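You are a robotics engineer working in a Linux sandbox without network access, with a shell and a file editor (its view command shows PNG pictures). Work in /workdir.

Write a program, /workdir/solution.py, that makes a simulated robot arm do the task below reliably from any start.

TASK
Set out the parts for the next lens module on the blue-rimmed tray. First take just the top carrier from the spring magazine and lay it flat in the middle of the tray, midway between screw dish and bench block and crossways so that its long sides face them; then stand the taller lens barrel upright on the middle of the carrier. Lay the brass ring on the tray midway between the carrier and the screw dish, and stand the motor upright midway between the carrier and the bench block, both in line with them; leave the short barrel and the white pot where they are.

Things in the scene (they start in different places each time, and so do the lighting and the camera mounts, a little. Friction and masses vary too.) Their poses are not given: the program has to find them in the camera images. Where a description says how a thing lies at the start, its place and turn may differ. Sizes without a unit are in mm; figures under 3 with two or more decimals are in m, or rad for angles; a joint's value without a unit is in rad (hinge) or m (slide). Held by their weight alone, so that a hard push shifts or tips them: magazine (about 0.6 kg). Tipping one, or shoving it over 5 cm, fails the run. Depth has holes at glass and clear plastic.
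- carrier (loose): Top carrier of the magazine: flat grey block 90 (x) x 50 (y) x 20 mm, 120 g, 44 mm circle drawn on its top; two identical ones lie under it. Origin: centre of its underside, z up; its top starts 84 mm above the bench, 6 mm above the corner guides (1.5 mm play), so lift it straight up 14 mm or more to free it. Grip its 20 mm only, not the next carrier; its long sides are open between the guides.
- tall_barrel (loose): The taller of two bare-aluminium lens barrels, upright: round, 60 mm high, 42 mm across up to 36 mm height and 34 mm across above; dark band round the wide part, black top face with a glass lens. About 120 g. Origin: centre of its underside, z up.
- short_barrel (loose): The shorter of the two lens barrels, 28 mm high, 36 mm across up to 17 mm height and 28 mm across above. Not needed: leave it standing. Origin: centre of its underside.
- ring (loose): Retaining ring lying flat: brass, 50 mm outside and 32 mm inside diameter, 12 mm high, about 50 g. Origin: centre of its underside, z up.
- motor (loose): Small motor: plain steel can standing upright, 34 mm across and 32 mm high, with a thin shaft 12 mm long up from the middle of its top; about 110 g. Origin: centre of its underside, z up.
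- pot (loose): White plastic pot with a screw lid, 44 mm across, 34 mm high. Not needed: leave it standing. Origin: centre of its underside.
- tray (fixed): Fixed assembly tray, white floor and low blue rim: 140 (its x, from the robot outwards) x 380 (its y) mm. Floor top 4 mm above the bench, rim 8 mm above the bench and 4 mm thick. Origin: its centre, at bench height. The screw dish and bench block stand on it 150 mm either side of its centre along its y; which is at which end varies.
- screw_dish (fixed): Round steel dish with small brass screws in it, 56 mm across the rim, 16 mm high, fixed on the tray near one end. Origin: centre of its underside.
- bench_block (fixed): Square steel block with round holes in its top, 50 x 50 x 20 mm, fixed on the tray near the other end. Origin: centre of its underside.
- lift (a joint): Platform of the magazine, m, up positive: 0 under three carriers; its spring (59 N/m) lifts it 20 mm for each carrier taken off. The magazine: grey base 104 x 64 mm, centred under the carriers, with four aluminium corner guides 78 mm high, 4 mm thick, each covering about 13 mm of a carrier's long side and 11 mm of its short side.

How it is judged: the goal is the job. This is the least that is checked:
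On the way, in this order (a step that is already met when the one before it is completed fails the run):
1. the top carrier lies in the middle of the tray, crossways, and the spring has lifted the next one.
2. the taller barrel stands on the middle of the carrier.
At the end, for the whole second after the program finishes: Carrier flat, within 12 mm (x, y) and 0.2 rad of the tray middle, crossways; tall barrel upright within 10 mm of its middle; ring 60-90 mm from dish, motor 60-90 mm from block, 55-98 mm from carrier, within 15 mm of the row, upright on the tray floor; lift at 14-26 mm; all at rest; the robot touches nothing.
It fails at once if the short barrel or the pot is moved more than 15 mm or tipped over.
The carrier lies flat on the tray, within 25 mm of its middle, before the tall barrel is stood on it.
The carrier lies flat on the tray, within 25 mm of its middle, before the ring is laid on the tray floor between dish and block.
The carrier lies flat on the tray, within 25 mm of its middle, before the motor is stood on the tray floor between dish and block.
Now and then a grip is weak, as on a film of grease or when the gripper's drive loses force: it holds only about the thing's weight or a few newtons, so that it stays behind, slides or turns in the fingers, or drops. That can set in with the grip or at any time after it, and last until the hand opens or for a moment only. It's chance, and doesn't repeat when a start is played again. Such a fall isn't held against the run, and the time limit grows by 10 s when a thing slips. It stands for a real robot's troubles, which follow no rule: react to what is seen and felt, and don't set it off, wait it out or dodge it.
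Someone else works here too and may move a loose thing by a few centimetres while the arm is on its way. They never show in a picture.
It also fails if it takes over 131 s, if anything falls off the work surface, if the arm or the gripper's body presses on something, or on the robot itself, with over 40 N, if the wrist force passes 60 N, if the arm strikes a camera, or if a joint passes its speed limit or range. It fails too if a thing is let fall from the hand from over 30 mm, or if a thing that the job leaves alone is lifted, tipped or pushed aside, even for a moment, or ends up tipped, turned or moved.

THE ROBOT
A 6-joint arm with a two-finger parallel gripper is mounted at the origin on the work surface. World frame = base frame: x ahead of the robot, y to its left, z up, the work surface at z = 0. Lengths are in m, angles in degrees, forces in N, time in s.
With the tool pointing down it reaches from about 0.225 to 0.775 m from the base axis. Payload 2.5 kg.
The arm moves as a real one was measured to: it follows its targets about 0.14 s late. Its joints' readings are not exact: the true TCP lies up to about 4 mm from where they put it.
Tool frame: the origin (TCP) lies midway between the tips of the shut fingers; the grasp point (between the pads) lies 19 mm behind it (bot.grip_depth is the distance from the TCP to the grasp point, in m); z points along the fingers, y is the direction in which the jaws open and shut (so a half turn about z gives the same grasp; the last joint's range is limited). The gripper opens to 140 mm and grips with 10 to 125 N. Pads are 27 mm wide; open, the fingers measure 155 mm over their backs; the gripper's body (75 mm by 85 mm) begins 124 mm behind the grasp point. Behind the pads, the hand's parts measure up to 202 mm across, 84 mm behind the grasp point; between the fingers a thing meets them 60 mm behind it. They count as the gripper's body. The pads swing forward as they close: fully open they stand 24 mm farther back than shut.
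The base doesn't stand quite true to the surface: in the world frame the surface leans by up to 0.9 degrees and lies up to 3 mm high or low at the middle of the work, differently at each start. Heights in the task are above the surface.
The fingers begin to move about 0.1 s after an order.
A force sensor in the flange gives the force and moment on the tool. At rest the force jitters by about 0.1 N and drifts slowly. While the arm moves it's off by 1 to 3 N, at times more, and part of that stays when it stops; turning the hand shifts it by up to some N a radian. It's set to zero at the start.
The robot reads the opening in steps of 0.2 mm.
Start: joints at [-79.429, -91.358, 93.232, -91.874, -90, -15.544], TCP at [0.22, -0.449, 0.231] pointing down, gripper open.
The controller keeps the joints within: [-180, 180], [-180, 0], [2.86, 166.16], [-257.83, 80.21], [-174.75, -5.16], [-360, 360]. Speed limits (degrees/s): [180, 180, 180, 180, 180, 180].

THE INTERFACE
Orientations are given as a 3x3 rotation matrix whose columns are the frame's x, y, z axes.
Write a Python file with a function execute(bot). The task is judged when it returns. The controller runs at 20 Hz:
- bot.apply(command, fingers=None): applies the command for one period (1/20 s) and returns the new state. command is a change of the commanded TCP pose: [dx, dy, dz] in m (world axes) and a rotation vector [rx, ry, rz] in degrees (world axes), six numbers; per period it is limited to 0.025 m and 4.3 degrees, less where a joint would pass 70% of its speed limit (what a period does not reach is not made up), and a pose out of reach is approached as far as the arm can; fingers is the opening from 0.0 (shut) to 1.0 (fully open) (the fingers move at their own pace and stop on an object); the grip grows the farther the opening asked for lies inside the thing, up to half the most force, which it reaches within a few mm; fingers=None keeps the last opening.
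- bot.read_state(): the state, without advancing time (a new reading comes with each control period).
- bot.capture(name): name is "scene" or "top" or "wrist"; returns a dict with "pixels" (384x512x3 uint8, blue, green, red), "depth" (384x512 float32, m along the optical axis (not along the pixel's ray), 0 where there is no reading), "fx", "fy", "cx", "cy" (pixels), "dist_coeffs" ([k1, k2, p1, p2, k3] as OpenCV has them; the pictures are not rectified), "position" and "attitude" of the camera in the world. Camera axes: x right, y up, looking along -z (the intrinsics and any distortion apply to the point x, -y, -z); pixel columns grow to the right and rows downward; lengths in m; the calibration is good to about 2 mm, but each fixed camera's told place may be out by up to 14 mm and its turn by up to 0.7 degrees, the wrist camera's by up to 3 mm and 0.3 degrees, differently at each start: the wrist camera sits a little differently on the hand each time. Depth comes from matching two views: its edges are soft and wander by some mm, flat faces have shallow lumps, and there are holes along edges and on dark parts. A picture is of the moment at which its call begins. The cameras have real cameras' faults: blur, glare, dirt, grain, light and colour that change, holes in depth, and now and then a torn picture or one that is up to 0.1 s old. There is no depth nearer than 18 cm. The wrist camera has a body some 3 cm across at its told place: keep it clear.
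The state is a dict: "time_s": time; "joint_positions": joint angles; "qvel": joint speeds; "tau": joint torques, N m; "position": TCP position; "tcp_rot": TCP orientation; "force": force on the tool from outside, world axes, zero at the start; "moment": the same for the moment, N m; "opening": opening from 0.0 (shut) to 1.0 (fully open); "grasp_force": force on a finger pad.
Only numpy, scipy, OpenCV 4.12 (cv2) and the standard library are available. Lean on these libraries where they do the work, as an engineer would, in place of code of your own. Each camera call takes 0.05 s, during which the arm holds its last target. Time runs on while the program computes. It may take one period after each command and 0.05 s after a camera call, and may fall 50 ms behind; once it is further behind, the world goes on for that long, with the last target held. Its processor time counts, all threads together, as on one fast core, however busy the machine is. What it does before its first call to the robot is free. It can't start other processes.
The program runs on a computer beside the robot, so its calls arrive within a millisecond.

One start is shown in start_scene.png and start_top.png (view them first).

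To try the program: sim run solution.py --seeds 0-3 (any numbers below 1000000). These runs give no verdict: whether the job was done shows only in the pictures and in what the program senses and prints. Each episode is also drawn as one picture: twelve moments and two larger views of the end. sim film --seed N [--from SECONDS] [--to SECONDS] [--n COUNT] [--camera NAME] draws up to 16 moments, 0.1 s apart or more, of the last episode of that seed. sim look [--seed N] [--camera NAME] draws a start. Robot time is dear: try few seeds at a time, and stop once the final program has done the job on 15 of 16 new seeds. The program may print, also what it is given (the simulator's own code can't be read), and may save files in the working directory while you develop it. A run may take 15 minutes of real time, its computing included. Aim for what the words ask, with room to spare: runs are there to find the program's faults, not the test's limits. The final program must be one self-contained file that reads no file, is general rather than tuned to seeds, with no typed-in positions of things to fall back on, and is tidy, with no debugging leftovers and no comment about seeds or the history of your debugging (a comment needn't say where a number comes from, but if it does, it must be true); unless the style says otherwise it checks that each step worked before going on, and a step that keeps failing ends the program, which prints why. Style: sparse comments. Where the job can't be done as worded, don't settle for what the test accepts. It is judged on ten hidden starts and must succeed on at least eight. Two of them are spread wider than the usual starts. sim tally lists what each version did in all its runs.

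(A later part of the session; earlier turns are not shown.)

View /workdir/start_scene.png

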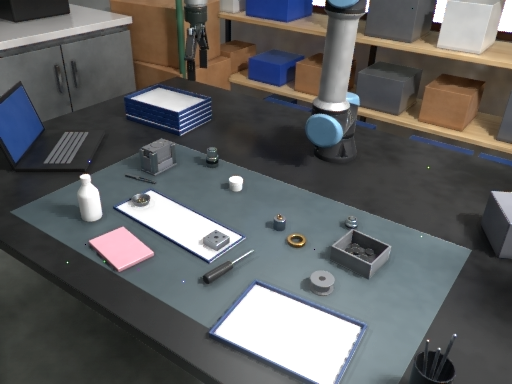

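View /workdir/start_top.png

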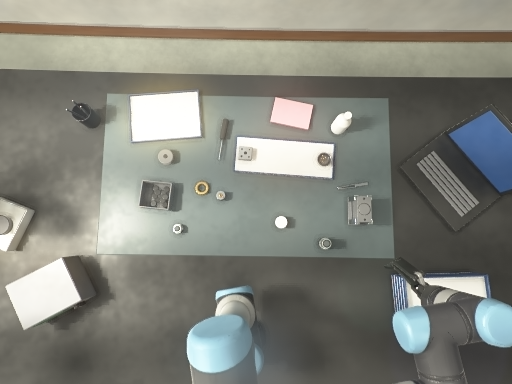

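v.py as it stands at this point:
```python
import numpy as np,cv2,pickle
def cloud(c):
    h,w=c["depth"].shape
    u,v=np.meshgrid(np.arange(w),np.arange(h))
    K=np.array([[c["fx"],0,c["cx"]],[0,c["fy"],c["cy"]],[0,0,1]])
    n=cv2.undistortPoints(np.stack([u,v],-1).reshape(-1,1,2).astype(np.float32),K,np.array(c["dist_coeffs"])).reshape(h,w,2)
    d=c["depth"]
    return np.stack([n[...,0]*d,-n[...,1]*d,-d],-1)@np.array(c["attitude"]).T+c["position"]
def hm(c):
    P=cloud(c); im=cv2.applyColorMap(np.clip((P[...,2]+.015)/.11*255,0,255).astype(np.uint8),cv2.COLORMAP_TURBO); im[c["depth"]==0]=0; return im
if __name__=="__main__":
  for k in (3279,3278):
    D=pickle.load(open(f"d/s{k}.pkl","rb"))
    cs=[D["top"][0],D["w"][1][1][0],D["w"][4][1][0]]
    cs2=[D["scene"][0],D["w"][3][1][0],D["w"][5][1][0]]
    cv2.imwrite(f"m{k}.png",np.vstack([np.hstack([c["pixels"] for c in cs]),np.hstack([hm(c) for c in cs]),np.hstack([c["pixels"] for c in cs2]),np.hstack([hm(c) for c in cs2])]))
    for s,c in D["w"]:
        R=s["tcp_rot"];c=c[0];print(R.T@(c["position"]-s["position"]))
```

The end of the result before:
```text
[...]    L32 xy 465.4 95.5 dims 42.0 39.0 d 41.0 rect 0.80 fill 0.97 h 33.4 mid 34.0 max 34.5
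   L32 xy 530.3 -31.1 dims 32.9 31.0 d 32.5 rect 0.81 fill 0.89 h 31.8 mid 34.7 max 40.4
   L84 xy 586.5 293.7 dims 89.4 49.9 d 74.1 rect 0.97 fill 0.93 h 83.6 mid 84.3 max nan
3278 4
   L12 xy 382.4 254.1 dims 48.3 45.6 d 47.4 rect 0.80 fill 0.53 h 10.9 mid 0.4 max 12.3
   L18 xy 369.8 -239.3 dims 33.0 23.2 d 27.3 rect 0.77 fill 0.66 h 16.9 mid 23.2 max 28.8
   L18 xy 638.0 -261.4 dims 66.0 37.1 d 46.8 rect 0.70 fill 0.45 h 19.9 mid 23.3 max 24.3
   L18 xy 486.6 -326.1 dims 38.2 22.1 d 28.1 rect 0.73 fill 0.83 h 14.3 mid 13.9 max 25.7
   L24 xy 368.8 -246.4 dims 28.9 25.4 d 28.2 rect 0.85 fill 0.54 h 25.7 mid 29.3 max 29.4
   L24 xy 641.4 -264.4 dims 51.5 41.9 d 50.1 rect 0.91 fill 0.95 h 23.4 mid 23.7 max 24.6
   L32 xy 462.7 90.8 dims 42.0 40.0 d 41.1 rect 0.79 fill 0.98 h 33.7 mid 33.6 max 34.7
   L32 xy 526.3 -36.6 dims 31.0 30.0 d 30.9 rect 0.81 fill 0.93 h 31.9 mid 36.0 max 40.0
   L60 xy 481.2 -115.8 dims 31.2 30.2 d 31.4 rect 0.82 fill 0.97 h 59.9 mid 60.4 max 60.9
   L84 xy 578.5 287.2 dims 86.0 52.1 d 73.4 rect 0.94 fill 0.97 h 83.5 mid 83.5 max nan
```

```bash
cd /workdir; cat > solution.py <<'E'
"""Set out carrier, tall barrel, ring and motor on the assembly tray.

Things are recognised by the height and outline of their top faces in the wrist
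camera's depth. Lengths are in m, angles in rad; a "level" is a height above the bench.
"""
from dataclasses import dataclass

import cv2
import numpy as np
from scipy.spatial.transform import Rotation

PERIOD = 0.05
MAX_OPENING = 0.140
TRAY_FLOOR = 0.004
STACK_TOP = 0.084
LOOK_LEVEL = 0.12
MIN_REACH, MAX_REACH = 0.24, 0.76
ATTEMPTS = 5
UP = np.array([0.0, 0.0, 1.0])


class Failure(Exception):
    """A step can't be completed."""


class Retry(Exception):
    """An attempt went wrong; look again and repeat it."""


@dataclass(frozen=True)
class Part:
    name: str
    height: float
    width: float      # between the jaws
    length: float     # across the jaws
    top: float        # width of the top face
    tip: float        # fingertips above the underside when gripped
    bore: float = 0.0


CARRIER = Part("carrier", 0.020, 0.050, 0.090, 0.050, 0.006)
BARREL = Part("tall barrel", 0.060, 0.042, 0.042, 0.034, 0.012)
RING = Part("ring", 0.012, 0.050, 0.050, 0.050, 0.0035, bore=0.032)
MOTOR = Part("motor", 0.032, 0.034, 0.034, 0.034, 0.008)


def norm(v):
    return float(np.linalg.norm(v))


def unit(angle):
    return np.array([np.cos(angle), np.sin(angle)])


def bearing(v):
    return float(np.arctan2(v[1], v[0]))


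def nearest(angle, reference, period=np.pi):
    return reference + (angle - reference + period / 2) % period - period / 2


def pointing_down(yaw):
    return Rotation.from_euler("xz", [np.pi, yaw]).as_matrix()


def pad_setback(gap):
    """How far the pads stand behind the TCP at this opening (they swing on 0.1 m links)."""
    return 0.1 * (1 - np.sqrt(1 - (gap / 0.2 - 0.05) ** 2))


# ---------------------------------------------------------------- perception

@dataclass
class Face:
    xy: np.ndarray
    level: float
    z: float
    long: float
    short: float
    diameter: float
    angle: float
    fill: float       # share of the outline that lies at this level
    middle: float     # level at the centre


class View:
    """One wrist picture as world points and their levels."""

    def __init__(self, shot, state, tray):
        depth = cv2.medianBlur(shot["depth"], 3)
        self.camera = np.array(shot["position"])
        intrinsics = np.array([[shot["fx"], 0, shot["cx"]], [0, shot["fy"], shot["cy"]], [0, 0, 1]])
        self.projection = intrinsics @ np.diag([1, -1, -1]) @ np.array(shot["attitude"]).T
        rows, cols = np.indices(depth.shape)
        rays = np.dstack([cols, rows, np.ones_like(rows)]) @ np.linalg.inv(self.projection).T
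        self.points = self.camera + rays * depth[..., None]
        self.valid = depth > 0
        self.in_tool = (self.points - state["position"]) @ state["tcp_rot"]
        self.plane = self._fit_bench(tray)
        levels = self.points @ np.r_[-self.plane[:2], 1] - self.plane[2]
        self.levels = np.where(self.valid, levels, -1).astype(np.float32)

    def _fit_bench(self, tray):
        pts = self.points[::3, ::3][self.valid[::3, ::3]]
        pts = pts[(np.abs(pts[:, 2]) < 0.025) & (np.hypot(*(pts[:, :2] - self.camera[:2]).T) < 0.45)]
        if tray:
            pts = pts[~tray.covers(pts[:, :2], 0.015)]
        if len(pts) < 300:
            raise Retry("the picture shows too little of the bench")
        design = np.c_[pts[:, :2], np.ones(len(pts))]
        plane = np.array([0, 0, np.median(pts[:, 2])])
        for band in (0.008, 0.004, 0.0025, 0.0015, 0.0012, 0.0012):
            near = np.abs(design @ plane - pts[:, 2]) < band
            plane = np.linalg.lstsq(design[near], pts[near, 2], rcond=None)[0]
        return plane

    def bench_z(self, xy):
        return float(self.plane @ [*xy, 1])

    def section(self, level, corner, size):
        """The levels seen through a 1 mm grid laid out at the given level."""
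        grid = np.c_[np.r_[1, 0, self.plane[0]] * 0.001, np.r_[0, 1, self.plane[1]] * 0.001,
                     np.r_[corner, self.bench_z(corner) + level] - self.camera]
        return cv2.warpPerspective(self.levels, self.projection @ grid, (size, size), borderValue=-1,
                                   flags=cv2.INTER_LINEAR | cv2.WARP_INVERSE_MAP)

    def faces(self, level, centre, reach, band=0.0035):
        """Patches lying within band of level, no farther than reach from centre."""
        corner = np.asarray(centre) - reach - 0.05
        seen = self.section(level, corner, int(2000 * (reach + 0.05)))
        mask = cv2.morphologyEx(np.uint8(np.abs(seen - level) < band), cv2.MORPH_OPEN, np.ones((3, 3)))
        found = []
        for contour in cv2.findContours(mask, cv2.RETR_EXTERNAL, cv2.CHAIN_APPROX_SIMPLE)[0]:
            hull = cv2.convexHull(contour)
            m = cv2.moments(hull)
            if not 300 < m["m00"] < 7000:
                continue
            col, row = m["m10"] / m["m00"], m["m01"] / m["m00"]
            xy = corner + np.array([col, row]) * 0.001
            if norm(xy - centre) > reach:
                continue
            inside = seen[cv2.fillConvexPoly(np.zeros_like(mask), hull, 1) > 0]
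            flat = inside[np.abs(inside - level) < band]
            sides = np.array(cv2.minAreaRect(hull)[1]) * 0.001
            top = float(np.median(flat))
            found.append(Face(xy, top, self.bench_z(xy) + top, sides.max(), sides.min(),
                              0.002 * np.sqrt(m["m00"] / np.pi),
                              0.5 * np.arctan2(2 * m["mu11"], m["mu20"] - m["mu02"]),
                              flat.size / inside.size,
                              float(np.median(seen[int(row) - 2:int(row) + 4, int(col) - 2:int(col) + 4]))))
        return found

    def find(self, part, bases, centre, reach):
        """The part standing on one of the levels in bases, nearest to centre."""
        found = []
        for base in bases:
            for face in self.faces(base + part.height, centre, reach):
                if abs(face.level - base - part.height) < 0.0025 and is_top_of(part, face):
                    found.append(face)
        if not found:
            return None
        best = min(found, key=lambda f: norm(f.xy - centre))
        refined = [f for f in self.faces(best.level, best.xy, 0.008) if is_top_of(part, f)]
        return refined[0] if refined else best

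    def surroundings(self):
        """Pixels that show the scene rather than the fingers or their blurred edges."""
        x, y, z = np.moveaxis(self.in_tool, -1, 0)
        hand = self.valid & (np.abs(x) < 0.04) & (np.abs(y) < 0.11) & (z < 0.003)
        hand |= cv2.morphologyEx(np.uint8(~self.valid), cv2.MORPH_OPEN, np.ones((9, 9))) > 0
        return self.valid & (cv2.dilate(np.uint8(hand), np.ones((9, 9))) == 0)


def is_top_of(part, face):
    if part is CARRIER:
        loaded = face.middle > face.level + 0.02 or face.middle < 0
        return (0.080 < face.long < 0.100 and 0.043 < face.short < 0.059
                and face.fill > (0.3 if loaded else 0.7))
    if not (-0.0075 < face.diameter - part.top < 0.003 and face.long - face.short < 0.010):
        return False
    if part is RING:
        return 0.3 < face.fill < 0.75 and face.middle < face.level - 0.008
    if part is MOTOR:
        return face.fill > 0.6 and face.middle > face.level + 0.0012
    return face.fill > 0.4


@dataclass
class Tray:
    xy: np.ndarray
    row: np.ndarray   # unit vector from the bench block to the screw dish

    def covers(self, xy, margin=0.0):
        offset = xy - self.xy
        return ((np.abs(offset @ self.row) < 0.19 + margin)
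                & (np.abs(offset @ [self.row[1], -self.row[0]]) < 0.07 + margin))

    @property
    def yaw(self):
        return nearest(bearing(self.row) + np.pi / 2, bearing(self.xy))


def find_tray(view):
    """The tray is a square block and a dish, 0.3 m apart with the tray floor between them."""
    here = view.camera[:2]
    blocks = [f for f in view.faces(TRAY_FLOOR + 0.020, here, 0.42)
              if 0.043 < f.short <= f.long < 0.058 and f.fill > 0.7]
    dishes = [f for f in view.faces(0.015, here, 0.42, band=0.0055)
              if 0.044 < f.short <= f.long < 0.062 and f.middle < 0.014]
    for block in blocks:
        for dish in dishes:
            span = dish.xy - block.xy
            middle = block.xy + span / 2
            if abs(norm(span) - 0.3) < 0.015:
                floor = np.median(view.section(TRAY_FLOOR, middle - 0.04, 80))
                if abs(floor - TRAY_FLOOR) < 0.0025:
                    return Tray(middle, span / norm(span))
    return None


class Relief:
    """Levels of everything on the bench, as last seen."""
    CELL = 0.005
    CORNER = np.array([0.0, -0.8])
    SHAPE = (200, 320)

    def __init__(self):
        self.levels = np.zeros(self.SHAPE, np.float32)
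        self.xy = self.CORNER + (np.moveaxis(np.indices(self.SHAPE), 0, -1) + 0.5) * self.CELL

    def _cells(self, xy):
        index = np.floor((xy - self.CORNER) / self.CELL).astype(int)
        return tuple(np.clip(index, 0, np.array(self.SHAPE) - 1).T)

    def update(self, view):
        keep = view.surroundings()
        xy, levels = view.points[keep][:, :2], view.levels[keep]
        near = (np.hypot(*(xy - view.camera[:2]).T) < 0.9 * view.camera[2]) & (np.hypot(*xy.T) > 0.2)
        fresh = np.full(self.SHAPE, -1, np.float32)
        np.maximum.at(fresh, self._cells(xy[near]), levels[near])
        self.levels = np.where(fresh > -1, np.maximum(fresh, 0), self.levels)

    def clear(self, xy, radius):
        self.levels[np.linalg.norm(self.xy - xy, axis=-1) < radius] = 0

    def highest(self, path, radius):
        size = 2 * int(np.ceil(radius / self.CELL)) + 1
        disc = cv2.getStructuringElement(cv2.MORPH_ELLIPSE, (size, size))
        return float(cv2.dilate(self.levels, disc)[self._cells(path)].max())

    def hand_clearance(self, xy, yaws, gap, tip_level, own_radius):
        """For each yaw, the sideways room around the hand lowered to tip_level at xy."""
        offset = self.xy - xy
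        distance = np.linalg.norm(offset, axis=-1)
        near = (distance < 0.15) & (distance > own_radius) & (self.levels > max(tip_level - 0.003, 0.006))
        offset, rise = offset[near], self.levels[near] - tip_level
        half_x = np.interp(rise, [0.04, 0.05, 0.12, 0.13], [0.014, 0.02, 0.02, 0.04])
        half_y = gap / 2 + np.interp(rise, [0.03, 0.06], [0.010, 0.036])
        room = []
        for yaw in yaws:
            dx = np.abs(offset @ unit(yaw)) - half_x
            dy = np.abs(offset @ unit(yaw + np.pi / 2)) - half_y
            outside = np.hypot(np.maximum(dx, 0), np.maximum(dy, 0))
            room.append((outside + np.minimum(np.maximum(dx, dy), 0)).min(initial=1.0))
        return np.array(room)


# -------------------------------------------------------------------- motion

class Arm:
    def __init__(self, bot):
        self.bot = bot
        self.state = bot.read_state()
        self.target = np.array(self.state["position"])
        self.attitude = np.array(self.state["tcp_rot"])
        self.fingers = 1.0

    @property
    def gap(self):
        return self.state["opening"] * MAX_OPENING

    @property
    def yaw(self):
        return bearing(self.attitude[:, 0])

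    def step(self, position=None, attitude=None):
        position = self.target if position is None else position
        attitude = self.attitude if attitude is None else attitude
        turn = Rotation.from_matrix(attitude @ self.attitude.T).as_rotvec(degrees=True)
        self.state = self.bot.apply(np.r_[position - self.target, turn], self.fingers)
        self.target, self.attitude = np.array(position), attitude

    def set_gap(self, gap):
        self.fingers = float(np.clip(gap / MAX_OPENING, 0, 1))

    def wait(self, periods):
        for _ in range(periods):
            self.step()

    def settle(self):
        self.wait(4)
        for _ in range(20):
            if np.abs(self.state["qvel"]).max() < 0.5:
                break
            self.step()
        if norm(self.state["position"] - self.target) > 0.002:
            self.target = np.array(self.state["position"])
            self.attitude = np.array(self.state["tcp_rot"])

    def rest_force(self):
        readings = []
        for _ in range(3):
            self.step()
            readings.append(self.state["force"])
        return np.mean(readings, axis=0)

    def move(self, position, attitude=None, speed=0.4, via=None, stop=None):
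        """Move along a line, or a curve bent towards via; True if stop() ended it early."""
        start, first, end = self.target, self.attitude, np.asarray(position)
        via = (start + end) / 2 if via is None else via
        turn = np.zeros(3) if attitude is None else Rotation.from_matrix(attitude @ first.T).as_rotvec()
        length = norm(via - start) + norm(end - via)
        duration = max(np.pi / 2 * max(length / speed, norm(turn) / 1.35), 2.0 * np.sqrt(length), 0.1)
        for phase in np.linspace(0, np.pi, int(np.ceil(duration / PERIOD)) + 1)[1:]:
            s = (1 - np.cos(phase)) / 2
            self.step(curve(start, via, end, s), Rotation.from_rotvec(s * turn).as_matrix() @ first)
            if stop and stop():
                return True
        return False

    def move_z(self, z, **options):
        return self.move(np.r_[self.target[:2], z], **options)

    def back_off(self, rise=0.0):
        """Cancel what the arm still lags behind its target."""
        goal = self.state["position"] + rise * UP
        while norm(goal - self.target) > 1e-6:
            change = goal - self.target
            self.step(self.target + change * min(1, 0.02 / norm(change)))


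def curve(start, via, end, s):
    return (1 - s) ** 2 * start + 2 * s * (1 - s) * via + s ** 2 * end


def within_reach(xy):
    return xy * np.clip(norm(xy), MIN_REACH, MAX_REACH) / norm(xy)


# ----------------------------------------------------------------------- job

class Job:
    def __init__(self, bot):
        self.bot = bot
        self.arm = Arm(bot)
        self.relief = Relief()
        self.view = None
        self.tray = None
        self.magazine = None
        self.last_seen = {}

    def say(self, text):
        print(f"{self.arm.state['time_s']:5.1f} s: {text}")

    def look(self, map_it=True):
        self.arm.settle()
        self.view = View(self.bot.capture("wrist"), self.arm.state, self.tray)
        if map_it:
            self.relief.update(self.view)
        return self.view

    def spot(self, finder, map_it=True):
        """Apply finder to a fresh picture, and to more of them if it finds nothing."""
        for _ in range(3):
            found = finder(self.look(map_it))
            if found:
                return found
        return None

    def travel(self, xy, yaw, level=LOOK_LEVEL):
        """Take the empty hand over everything on the way to xy."""
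        arm, xy = self.arm, within_reach(np.asarray(xy))
        path = np.linspace(arm.target[:2], xy, 40)
        safe = max(self.relief.highest(path, 0.08) + 0.025, self.relief.highest(path, 0.12) - 0.02)
        if arm.target[2] < safe - 0.002:
            arm.move_z(safe)
        self.swing_clear(yaw)
        arm.move(np.r_[xy, max(safe, level)], pointing_down(yaw))

    def swing_clear(self, yaw):
        """Split a long turn so that the camera passes on the side away from the base."""
        if abs(yaw - self.arm.yaw) > 0.95 * np.pi:
            self.arm.move(self.arm.target, pointing_down(bearing(self.arm.target)))

    def bases(self, part):
        extra = {CARRIER: (0.008,), BARREL: (TRAY_FLOOR + CARRIER.height,)}
        return (0.0, TRAY_FLOOR) + extra.get(part, ())

    def survey(self):
        stations = [(0.42, -0.3), (0.42, 0.0), (0.42, 0.3), (0.58, 0.25), (0.58, -0.25),
                    (0.28, -0.3), (0.28, 0.0), (0.28, 0.3)]
        range_of = {}
        for count, station in enumerate(stations, 1):
            self.travel(station, 0.0, 0.22)
            for _ in range(2):
                view = self.look()
                here = view.camera[:2]
                self.tray = self.tray or find_tray(view)
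                for part in (CARRIER, BARREL, RING, MOTOR):
                    base = STACK_TOP - part.height if part is CARRIER else 0.0
                    face = view.find(part, [base], here, 0.36)
                    if face and norm(face.xy - here) < range_of.get(part, 1.0):
                        range_of[part] = norm(face.xy - here)
                        self.last_seen[part] = face.xy
            if count >= 3 and self.tray and len(self.last_seen) == 4:
                self.magazine = self.last_seen[CARRIER]
                return
        missing = [p.name for p in (CARRIER, BARREL, RING, MOTOR) if p not in self.last_seen]
        raise Failure("could not find: " + ", ".join(missing + ([] if self.tray else ["tray"])))

    def measure_tray(self):
        for _ in range(2):
            self.travel(self.tray.xy - 0.02 * unit(self.tray.yaw), self.tray.yaw)
            tray = self.spot(find_tray)
            if not tray:
                raise Failure("the tray was not found again from above")
            shift = norm(tray.xy - self.tray.xy)
            self.tray = tray
            if shift < 0.02:
                break
        self.tray_z = self.view.bench_z(self.tray.xy)

    def goal(self, part):
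        """Where the part belongs: its place and the level it stands on."""
        if part is BARREL:
            return self.last_seen[CARRIER], TRAY_FLOOR + CARRIER.height
        along = {CARRIER: 0.0, RING: 0.075, MOTOR: -0.075}[part]
        return self.tray.xy + along * self.tray.row, TRAY_FLOOR

    def find_part(self, view, part, centre, reach):
        face = view.find(part, self.bases(part), centre, reach)
        if part is CARRIER and not face:
            face = view.find(part, STACK_TOP - part.height + np.arange(0, 0.024, 0.004), centre, reach)
        return face

    def grip_yaw(self, part, face, gap):
        outward = bearing(face.xy)
        if part is CARRIER:
            return nearest(face.angle, outward)
        yaws = outward + np.radians(np.arange(-90, 91, 7.5))
        tip_level = face.level - part.height + part.tip
        room = self.relief.hand_clearance(face.xy, yaws, gap, tip_level, part.width / 2 + 0.008)
        best = np.argmax(np.minimum(room, 0.025) - 0.003 * np.abs(yaws - self.arm.yaw))
        self.say(f"room {room[best]:.3f} yaw {np.degrees(yaws[best]):.0f}")
        return yaws[best]

    def pick(self, part):
        """Grip the part; returns the height of the TCP above its underside."""
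        arm = self.arm
        gap = part.width + (0.018 if part is RING else 0.026)
        arm.set_gap(gap)
        xy = self.last_seen[part]
        self.travel(xy, bearing(xy))
        face = self.spot(lambda v: self.find_part(v, part, xy, 0.15))
        for _ in range(4):
            if not face:
                raise Retry("it is not where it was last seen")
            xy = self.last_seen[part] = face.xy
            yaw = self.grip_yaw(part, face, gap)
            if arm.target[2] < LOOK_LEVEL - 0.02 or norm(arm.target[:2] - xy) > 0.02:
                self.travel(xy, yaw, arm.target[2])
            arm.move(np.r_[xy, arm.target[2]], pointing_down(yaw))
            arm.move_z(face.z + 0.025)
            face = self.spot(lambda v: self.find_part(v, part, xy, 0.08))
            if face and norm(face.xy - xy) < 0.008:
                break
        else:
            raise Retry("it keeps moving")

        self.say(f"{part.name} {face}")
        hang = part.tip - pad_setback(part.width)
        yaw = nearest(face.angle, yaw) if part is CARRIER else yaw
        arm.move(np.r_[face.xy, arm.target[2]], pointing_down(yaw))
        calm = arm.rest_force()
        if arm.move_z(face.z - part.height + hang, speed=0.06,
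                      stop=lambda: norm(arm.state["force"] - calm) > 7):
            arm.back_off(0.005)
            arm.move_z(face.z + 0.03)
            raise Retry("the fingers met something on the way down")
        check = self.look(map_it=False).find(part, [face.level - part.height], face.xy, 0.06)
        self.say(f"at grasp {check and (check.xy - face.xy, check.z - face.z)}")
        if check and norm(check.xy - face.xy) > 0.006:
            arm.move_z(face.z + 0.03)
            raise Retry("it was moved")
        self.close_on(part)
        return hang

    def close_on(self, part):
        """Close the fingers, giving way sideways so that the part is not shoved."""
        arm = self.arm
        calm, jaw, start = arm.rest_force(), arm.attitude[:, 1], arm.target
        for gap in np.r_[np.arange(arm.gap, part.width - 0.008, -0.002), [part.top - 0.014] * 6]:
            arm.set_gap(gap)
            push = (arm.state["force"] - calm) @ jaw
            give = np.clip(0.0001 * (push - np.clip(push, -0.7, 0.7)), -0.0004, 0.0004)
            arm.step(arm.target + give * jaw)
        self.say(f"closed {arm.gap:.4f} {arm.state['grasp_force']:.1f} gave {(arm.target - start) @ jaw:.4f} F {arm.state['force'] - calm}")
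        if abs(arm.gap - part.width) > 0.005:
            self.let_go(part)
            raise Retry(f"the fingers closed to {arm.gap * 1000:.0f} mm")

    def holding(self, part):
        return self.arm.gap > part.top - 0.005

    def let_go(self, part):
        arm = self.arm
        arm.set_gap(part.width + 0.02)
        arm.wait(8)
        arm.move_z(max(arm.target[2] + 0.03, LOOK_LEVEL), speed=0.25)

    def sag(self, part, hang):
        """How much lower than gripped the part hangs now, from its top face in the hand."""
        view = self.look(map_it=False)
        x, y, z = view.in_tool[view.valid].T
        on_top = (np.abs(y) < 0.3 * part.top) & (z < 0.012) & (z > hang - part.height - 0.015)
        half = part.length / 2 if part is CARRIER else part.top / 2
        inner = max(part.bore / 2 + 0.002, 0.4 * half)
        ends = [z[on_top & (side * x > inner) & (side * x < half - 0.003)] for side in (1, -1)]
        ends = [np.median(end) - (hang - part.height) for end in ends if len(end) > 5]
        self.say(f"sag {np.round(ends, 4)}")
        return max(ends + [0.0])

    def route(self, part, xy):
        """A low way to xy: the point it bends towards and the level the underside must keep."""
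        start = self.arm.target[:2]
        side = unit(bearing(xy - start) + np.pi / 2)
        radius = max(np.hypot(part.length, part.width * (part is CARRIER)) / 2, part.width / 2 + 0.012)
        options = []
        for bend in (0.0, 0.08, -0.08, 0.16, -0.16, 0.24, -0.24):
            via = (start + xy) / 2 + bend * side
            path = curve(start, via, xy, np.linspace(0, 1, 80)[:, None])
            distance = np.hypot(*path.T)
            if bend == 0 or MIN_REACH < distance.min() and distance.max() < MAX_REACH:
                level = max(self.relief.highest(path, radius + 0.012) + 0.018,
                            self.relief.highest(path, 0.085) - 0.025)
                options.append((level + 0.06 * abs(bend), level, via))
        _, level, via = min(options, key=lambda option: option[0])
        return via, level

    def carry(self, part, hang):
        arm = self.arm
        xy, base = self.goal(part)
        origin = arm.target
        if part is not CARRIER or norm(origin[:2] - self.magazine) > 0.05:
            self.relief.clear(origin[:2], part.length / 2 + 0.01)
        via, level = self.route(part, xy)
        z = max(self.view.bench_z(origin[:2]), self.tray_z) + max(level, base + 0.018) + hang
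        z = max(z, origin[2] + 0.02)
        yaw = self.place_yaw(part, xy, base)
        self.say(f"carry z {z:.3f} yaw {np.degrees(yaw):.0f}")

        def lost():
            return not self.holding(part)

        dropped = arm.move_z(z, speed=0.1, stop=lost)
        if not dropped:
            sag = self.sag(part, hang)
            if sag > 0.004:
                z += sag
                arm.move_z(z, speed=0.1)
            self.swing_clear(yaw)
            dropped = lost() or arm.move(np.r_[xy, z], pointing_down(yaw), 0.25, np.r_[via, z], lost)
        if not dropped:
            sag = self.sag(part, hang)
        if dropped or lost():
            self.last_seen[part] = np.array(arm.state["position"][:2])
            arm.back_off()
            self.let_go(part)
            raise Retry("it slipped out of the fingers")
        self.set_down(part, self.view.bench_z(xy) + base + hang, sag)
        self.last_seen[part] = xy

    def place_yaw(self, part, xy, base):
        if part is CARRIER:
            return self.tray.yaw
        if part is BARREL:
            return self.tray.yaw
        return self.tray.yaw + np.pi / 2 * np.sign((xy - self.tray.xy) @ unit(self.tray.yaw + np.pi / 2))

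    def set_down(self, part, z, sag):
        arm = self.arm
        calm = arm.rest_force()

        def landed(force):
            return arm.state["force"][2] - calm[2] > force

        touched = arm.move_z(min(z + 1.5 * sag + 0.006, arm.target[2]), speed=0.05, stop=lambda: landed(5))
        while not touched and arm.target[2] > z - 0.008:
            arm.step(arm.target - 0.0005 * UP)
            touched = landed(3)
        self.say(f"down {touched} {arm.state['position'][2] - z:.4f} {arm.state['force'] - calm}")
        arm.back_off()
        self.let_go(part)

    def misplaced(self, parts):
        """Look at the tray; the first of parts that isn't where it belongs."""
        self.travel(self.tray.xy - 0.06 * unit(self.tray.yaw), self.tray.yaw, 0.15)
        for part in parts:
            xy, base = self.goal(part)
            face = self.spot(lambda v: v.find(part, self.bases(part), xy, 0.1))
            if not face:
                return part
            self.last_seen[part] = face.xy
            turn = abs(nearest(face.angle - self.tray.yaw, 0)) if part is CARRIER else 0
            self.say(f"{part.name} is {norm(face.xy - xy) * 1000:.1f} mm from its place {turn:.3f} {face.level:.4f}")
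            limit = 0.007 if part in (CARRIER, BARREL) else 0.009
            if norm(face.xy - xy) > limit or turn > 0.1 or abs(face.level - part.height - base) > 0.003:
                return part
        return None

    def run(self):
        self.survey()
        self.say(f"{self.tray} {[(p.name, x) for p, x in self.last_seen.items()]}")
        self.measure_tray()
        self.say(f"{self.tray}")
        order = [CARRIER, BARREL, RING, MOTOR]
        tries = dict.fromkeys(order, 0)
        part = order[0]
        while part:
            tries[part] += 1
            if tries[part] > ATTEMPTS:
                raise Failure(f"the {part.name} is not in place after {ATTEMPTS} attempts")
            try:
                self.carry(part, self.pick(part))
            except Retry as reason:
                self.say(f"{part.name}: {reason}")
                continue
            waiting = [p for p in order if not tries[p]]
            part = self.misplaced([p for p in order if tries[p]]) or next(iter(waiting), None)
        self.say("all four parts are set out")


def execute(bot):
    try:
        Job(bot).run()
    except (Failure, Retry) as reason:
        print(f"Stopped: {reason}")
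E
cat > shim.py <<'E'

import pickle
_exec = execute
class _Bot:
    def __init__(s, b): s.b=b; s.log=[]; s.shots=[]; s.grip_depth=b.grip_depth
    def read_state(s): return s.b.read_state()
    def apply(s, c, f=None):
        st=s.b.apply(c,f); s.log.append((c,f,st)); return st
    def capture(s,n):
        c=s.b.capture(n); s.shots.append((s.b.read_state(),c)); return c
def execute(bot):
    np.set_printoptions(precision=4,suppress=True,linewidth=200,legacy="1.25")
    b=_Bot(bot); key=int(bot.capture("top")["position"][0]*1e4)
    print("key",key)
    try: _exec(b)
    finally: pickle.dump((b.log,b.shots),open(f"d/r{key}.pkl","wb"))
E
cat solution.py shim.py > dev.py; sim run dev.py --seeds 1-2
```

```text
seed 1: ran (41.81 s, 0.36 s of it while the program computed)
  peaks (forces smoothed over 0.04 s; joint_speed as a share of its limit): {'wrist_N': 8.15, 'joint_speed': 0.39}
  printed:
    key 3279
      5.7 s: Tray(xy=array([ 0.654 , -0.0191]), row=array([-0.1423,  0.9898])) [('carrier', array([ 0.5146, -0.4824])), ('tall barrel', array([0.5173, 0.0461])), ('ring', array([ 0.4863, -0.1317])), ('motor', array([0.3318, 0.3047]))]
      7.7 s: Tray(xy=array([ 0.6523, -0.0221]), row=array([-0.1564,  0.9877]))
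     11.2 s: carrier Face(xy=array([ 0.5105, -0.4854]), level=0.08450892567634583, z=0.08592827500140085, long=0.09313282775878906, short=0.0499346923828125, diameter=0.07568977032291659, angle=-0.10589648800067834, fill=0.9193270060396894, middle=0.08440140634775162)
     12.8 s: at grasp (array([0.0006, 0.0001]), 0.0001276411767293789)
     14.1 s: closed 0.0469 62.4 gave 0.0000 F [-0.1404 -0.1594 -0.381 ]
     14.1 s: carry z 0.109 yaw 9
     15.0 s: sag [0.0011 0.0006]
     18.3 s: sag [0.0011 0.0006]
     22.3 s: down True 0.0010 [-1.581   0.9724  6.9028]
     24.4 s: carrier is 2.6 mm from its place 0.039 0.0238
     25.4 s: room 0.009 yaw 5
     26.3 s: tall barrel Face(xy=array([0.5192, 0.0448]), level=0.06049886718392372, z=0.0610216011789668, long=0.03, short=0.029, diameter=0.029736591328169585, angle=0.6404781813398248, fill=0.9689189189189189, middle=0.060804449021816254)
     28.7 s: at grasp (array([0.0002, 0.0005]), 0.0003034548835771714)
     30.1 s: closed 0.0380 61.1 gave 0.0000 F [-1.1867 -0.0694  5.9343]
     30.1 s: carry z 0.058 yaw 9
     31.1 s: sag [0.001 0.   ]
     32.4 s: sag [0.0009 0.0003]
     34.0 s: down True 0.0006 [-0.2846 -0.2182  5.3096]
     37.8 s: carrier: it is not where it was last seen
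     38.7 s: carrier: it is not where it was last seen
     39.5 s: carrier: it is not where it was last seen
     40.4 s: carrier: it is not where it was last seen
    Stopped: the carrier is not in place after 5 attempts
seed 2: ran (42.14 s, 0.59 s of it while the program computed)
  peaks (forces smoothed over 0.04 s; joint_speed as a share of its limit): {'wrist_N': 8.38, 'joint_speed': 0.38}; upsets: ['tall_barrel was moved 19 mm at 20.1 s']
  printed:
    key 3278
      5.8 s: Tray(xy=array([ 0.6606, -0.1214]), row=array([0.1163, 0.9932])) [('tall barrel', array([ 0.4659, -0.1066])), ('motor', array([ 0.5279, -0.0378])), ('carrier', array([0.5859, 0.2924])), ('ring', array([0.3873, 0.2604]))]
      8.1 s: Tray(xy=array([ 0.665 , -0.1206]), row=array([0.1048, 0.9945]))
     11.2 s: carrier Face(xy=array([0.5882, 0.2908]), level=0.08368819206953049, z=0.08973547471818803, long=0.09010395050048828, short=0.05017012405395508, diameter=0.0744858464151645, angle=-0.07118897289689362, fill=0.9293986636971047, middle=0.0840948075056076)
     12.8 s: at grasp (array([-0.0007,  0.0003]), -0.00032697910902014515)
     14.2 s: closed 0.0467 62.4 gave -0.0001 F [0.2897 0.8801 0.0762]
     14.2 s: carry z 0.113 yaw -6
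     15.1 s: sag [0.0014 0.0018]
     18.0 s: sag [0.0015 0.0018]
     22.1 s: down True 0.0006 [-1.2926  0.2094  7.9218]
     24.1 s: carrier is 1.3 mm from its place 0.008 0.0235
     25.2 s: room 0.007 yaw 9
     26.4 s: tall barrel Face(xy=array([ 0.4818, -0.1191]), level=0.06013470143079758, z=0.061171903812741506, long=0.031, short=0.029, diameter=0.030881327999401787, angle=-0.08813683958551077, fill=0.9612983770287141, middle=0.06059672683477402)
     28.9 s: at grasp (array([0.0001, 0.    ]), -0.0006491425391724551)
     30.3 s: closed 0.0380 61.2 gave -0.0001 F [-1.0158  0.1285  7.0662]
     30.3 s: carry z 0.056 yaw -6
     31.3 s: sag [0.0016 0.0013]
     32.8 s: sag [0.002  0.0013]
     34.3 s: down True 0.0007 [0.0022 0.0917 7.4101]
     38.1 s: carrier: it is not where it was last seen
     39.0 s: carrier: it is not where it was last seen
     39.8 s: carrier: it is not where it was last seen
     40.7 s: carrier: it is not where it was last seen
    Stopped: the carrier is not in place after 5 attempts
seed 1 drawn, picture: /workdir/pics/film_7_1.png
seed 2 drawn, picture: /workdir/pics/film_7_2.png
2 run
```

```bash
cd /workdir; cat > v4.py <<'E'
from v import *
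import sys
log,shots=pickle.load(open(f"d/r{sys.argv[1]}.pkl","rb"))
ims=[]
for t in map(float,sys.argv[2:]):
    s,c=min(shots,key=lambda x:abs(x[0]["time_s"]-t))
    a=np.clip(c["pixels"]*(110/np.median(c["pixels"][:200])),0,255).astype(np.uint8)
    cv2.putText(a,f"{s['time_s']:.1f}",(140,30),0,.5,(0,255,255))
    ims.append(np.vstack([cv2.resize(x[10:270,130:400],None,fx=1.5,fy=1.5,interpolation=0) for x in (a,hm(c))]))
while len(ims)%4: ims.append(ims[0]*0)
cv2.imwrite("m.png",np.vstack([np.hstack(ims[i:i+4]) for i in range(0,len(ims),4)]))
E
python3 v4.py 3279 11.2 12.8 18.3 24.4 26.3 28.7 32.4 36.3
python3 - <<'E'
import pickle,numpy as np
np.set_printoptions(precision=4,suppress=True,linewidth=200)
log,shots=pickle.load(open("/workdir/d/r3279.pkl","rb"))
for c,f,s in log:
    t=s["time_s"]
    if 13<t<14.8 or 21.8<t<23 or 29.2<t<30.6: print(f"{t:.2f}",c[:3],round(f*140,1),round(s["opening"]*140,1),round(s["grasp_force"],1),s["position"][2].round(4),s["force"].round(1))
E
```

View /workdir/m.png

View /workdir/pics/film_7_1.png

```text
13.03 [0. 0. 0.] 75.9 75.9 0.0 0.0699 [1.5 3.9 0.8]
13.08 [0. 0. 0.] 73.9 75.9 0.0 0.0699 [1.2 3.8 0.8]
13.13 [0. 0. 0.] 71.9 75.9 0.0 0.0699 [1.2 3.4 1.1]
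13.18 [0. 0. 0.] 69.9 74.1 0.0 0.0699 [1.4 3.8 0.7]
13.23 [0. 0. 0.] 67.9 72.0 0.0 0.0699 [1.2 3.6 0.8]
13.28 [0. 0. 0.] 65.9 69.9 0.0 0.0699 [1.4 3.9 0.8]
13.33 [0. 0. 0.] 63.9 68.1 0.0 0.0699 [1.2 3.9 0.8]
13.38 [0. 0. 0.] 61.9 66.0 0.0 0.0699 [1.3 4.1 0.9]
13.43 [0. 0. 0.] 59.9 64.0 0.0 0.0699 [1.4 4.  0.8]
13.48 [0. 0. 0.] 57.9 61.9 0.0 0.0699 [1.4 3.5 0.7]
13.53 [0. 0. 0.] 55.9 60.0 0.0 0.0699 [1.3 3.8 1.1]
13.58 [0. 0. 0.] 53.9 58.0 0.0 0.0699 [1.  3.6 0.8]
13.63 [0. 0. 0.] 51.9 55.9 0.0 0.0699 [1.2 3.4 0.6]
13.68 [0. 0. 0.] 49.9 54.0 0.0 0.0699 [1.5 3.9 0.5]
13.73 [0. 0. 0.] 47.9 52.0 0.1 0.0699 [1.3 3.5 0.6]
13.78 [0. 0. 0.] 45.9 50.1 4.8 0.0699 [1.6 3.7 0.3]
13.83 [0. 0. 0.] 43.9 48.8 25.2 0.0699 [1.8 3.3 0.5]
13.88 [0. 0. 0.] 36.0 47.7 47.3 0.0699 [1.6 3.5 0.5]
13.93 [0. 0. 0.] 36.0 46.9 62.4 0.0699 [1.5 3.6 0.5]
13.98 [0. 0. 0.] 36.0 46.9 62.4 0.0699 [1.6 3.5 0.7]
14.03 [0. 0. 0.] 36.0 46.9 62.4 0.0699 [1.7 3.8 0.2]
14.08 [0. 0. 0.] 36.0 46.9 62.4 0.0699 [1.5 3.6 0.6]
14.13 [0. 0. 0.] 36.0 46.9 62.4 0.0699 [1.2 3.6 0.2]
14.18 [0.     0.     0.0006] 36.0 46.9 62.4 0.0699 [2.  3.2 0.6]
14.23 [0.     0.     0.0017] 36.0 46.9 62.4 0.0701 [ 1.8  3.2 -0. ]
14.28 [0.     0.     0.0027] 36.0 46.9 62.4 0.0706 [ 1.4  3.2 -0.4]
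14.33 [ 0.     -0.      0.0035] 36.0 46.9 62.4 0.0719 [ 1.5  2.3 -0.9]
14.38 [0.     0.     0.0042] 36.0 46.9 62.4 0.074 [ 1.1  2.5 -1.4]
14.43 [0.     0.     0.0046] 36.0 46.9 62.4 0.077 [ 1.5  3.2 -2.3]
14.48 [ 0.     -0.      0.0047] 36.0 46.9 62.4 0.0806 [ 0.9  3.5 -2.4]
14.53 [0.     0.     0.0046] 36.0 46.9 62.4 0.0847 [ 1.5  3.7 -2. ]
14.58 [0.     0.     0.0042] 36.0 46.9 62.4 0.0891 [ 1.3  4.  -1.8]
14.63 [0.     0.     0.0035] 36.0 46.9 62.4 0.0936 [ 1.8  3.5 -1.4]
14.68 [0.     0.     0.0027] 36.0 46.9 62.4 0.0978 [ 1.7  3.5 -1.3]
14.73 [0.     0.     0.0017] 36.0 46.9 62.4 0.1015 [ 1.2  3.5 -0.9]
14.78 [0.     0.     0.0006] 36.0 46.9 62.4 0.1045 [ 1.8  3.  -1. ]
21.83 [ 0.      0.     -0.0005] 36.0 46.9 62.2 0.013 [ 1.6  4.7 -0. ]
21.88 [ 0.      0.     -0.0005] 36.0 46.9 62.2 0.0125 [ 1.5  4.7 -0.6]
21.93 [ 0.      0.     -0.0005] 36.0 46.9 62.2 0.012 [ 1.1  4.5 -0.9]
21.98 [ 0.      0.     -0.0005] 36.0 46.9 62.2 0.0115 [ 1.   4.4 -1.1]
22.03 [ 0.      0.     -0.0005] 36.0 46.9 62.2 0.011 [ 1.3  4.6 -1.3]
22.08 [ 0.      0.     -0.0005] 36.0 46.9 62.2 0.0105 [ 1.5  4.5 -0.9]
22.13 [ 0.      0.     -0.0005] 36.0 46.9 62.2 0.01 [ 1.5  4.6 -1.1]
22.18 [ 0.      0.     -0.0005] 36.0 46.9 62.2 0.0095 [ 1.4  4.8 -0.6]
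22.23 [ 0.      0.     -0.0005] 36.0 46.9 62.2 0.009 [ 1.8  4.2 -0.8]
22.28 [ 0.      0.     -0.0005] 36.0 46.9 62.2 0.0085 [ 1.6  4.1 -0.5]
22.33 [ 0.      0.     -0.0005] 36.0 46.9 62.9 0.0081 [-0.4  4.6  5.9]
22.38 [-0.0001  0.      0.0012] 36.0 46.9 63.2 0.0081 [-1.5  4.2 10.2]
22.43 [0. 0. 0.] 70.0 46.9 62.8 0.0081 [0.3 4.4 5.4]
22.48 [0. 0. 0.] 70.0 46.9 62.5 0.0082 [2.3 4.5 2. ]
22.53 [0. 0. 0.] 70.0 56.8 0.0 0.0081 [1.2 4.6 0.8]
22.58 [0. 0. 0.] 70.0 68.4 0.0 0.0081 [1.3 4.3 0.8]
22.63 [0. 0. 0.] 70.0 69.9 0.0 0.0081 [1.2 4.3 0.7]
22.68 [0. 0. 0.] 70.0 69.9 0.0 0.0081 [1.4 4.4 0.9]
22.73 [0. 0. 0.] 70.0 69.9 0.0 0.0081 [1.1 4.3 0.5]
22.78 [0. 0. 0.] 70.0 69.9 0.0 0.0081 [1.1 4.5 0.9]
22.83 [0.     0.     0.0012] 70.0 69.9 0.0 0.0081 [1.4 4.4 0.6]
22.88 [-0.      0.      0.0036] 70.0 69.9 0.0 0.0084 [1.4 4.9 0.2]
22.93 [ 0.     -0.      0.0058] 70.0 69.9 0.0 0.0096 [ 1.9  4.9 -0.3]
22.98 [0.     0.     0.0078] 70.0 69.9 0.0 0.0124 [ 1.5  4.2 -0.8]
29.23 [0. 0. 0.] 58.1 62.1 0.0 0.0117 [1.8 3.7 0.1]
29.28 [0. 0. 0.] 56.1 60.2 0.0 0.0117 [ 1.8  4.3 -0.1]
29.33 [0. 0. 0.] 54.1 58.2 0.0 0.0117 [ 1.8  3.9 -0.1]
29.38 [0. 0. 0.] 52.1 56.1 0.0 0.0117 [1.7 4.  0.1]
29.43 [0. 0. 0.] 50.1 54.0 0.0 0.0117 [ 1.8  4.3 -0. ]
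29.48 [0. 0. 0.] 48.1 52.2 0.0 0.0117 [ 1.6  4.2 -0. ]
29.53 [0. 0. 0.] 46.1 50.1 0.0 0.0117 [2.  4.2 0. ]
29.58 [0. 0. 0.] 44.1 48.1 0.0 0.0117 [1.3 3.8 0.1]
29.63 [0. 0. 0.] 42.1 46.2 0.0 0.0117 [1.9 4.  0.1]
29.68 [0. 0. 0.] 40.1 44.1 0.0 0.0117 [ 1.8  4.2 -0.1]
29.73 [0. 0. 0.] 38.1 42.1 0.0 0.0117 [ 1.3  4.1 -0.1]
29.78 [0. 0. 0.] 36.1 40.6 11.3 0.0118 [1.  3.9 1.9]
29.83 [0. 0. 0.] 34.1 39.3 33.8 0.012 [0.4 4.1 3.6]
29.88 [0. 0. 0.] 20.0 38.1 57.5 0.0121 [0.1 4.4 6.1]
29.93 [0. 0. 0.] 20.0 38.0 61.1 0.0122 [0.2 3.9 6.3]
29.98 [0. 0. 0.] 20.0 38.0 61.1 0.0122 [0.4 3.8 6.1]
30.03 [0. 0. 0.] 20.0 38.0 61.1 0.0122 [0.2 4.2 6.2]
30.08 [0. 0. 0.] 20.0 38.0 61.1 0.0122 [0.1 4.1 6.5]
30.13 [0. 0. 0.] 20.0 38.0 61.1 0.0122 [0.4 4.  6. ]
30.18 [0.     0.     0.0005] 20.0 38.0 61.1 0.0122 [0.3 4.  5.3]
30.23 [-0.     -0.      0.0015] 20.0 38.0 61.3 0.0122 [2.2 4.  0.8]
30.28 [-0.      0.      0.0024] 20.0 38.0 61.5 0.0125 [ 1.3  3.8 -2.3]
30.33 [0.     0.     0.0032] 20.0 38.0 61.5 0.0135 [ 1.2  4.  -2. ]
30.38 [ 0.     -0.      0.0039] 20.0 38.0 61.5 0.0153 [ 1.7  4.6 -1.8]
30.43 [0.     0.     0.0044] 20.0 38.0 61.5 0.018 [ 2.5  4.  -2.3]
30.48 [0.     0.     0.0047] 20.0 38.0 61.5 0.0214 [ 1.9  4.6 -2.1]
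30.53 [-0.      0.      0.0048] 20.0 38.0 61.5 0.0254 [ 1.3  3.9 -2.3]
30.58 [ 0.     -0.      0.0047] 20.0 38.0 61.5 0.0297 [ 2.   4.  -1.4]
```

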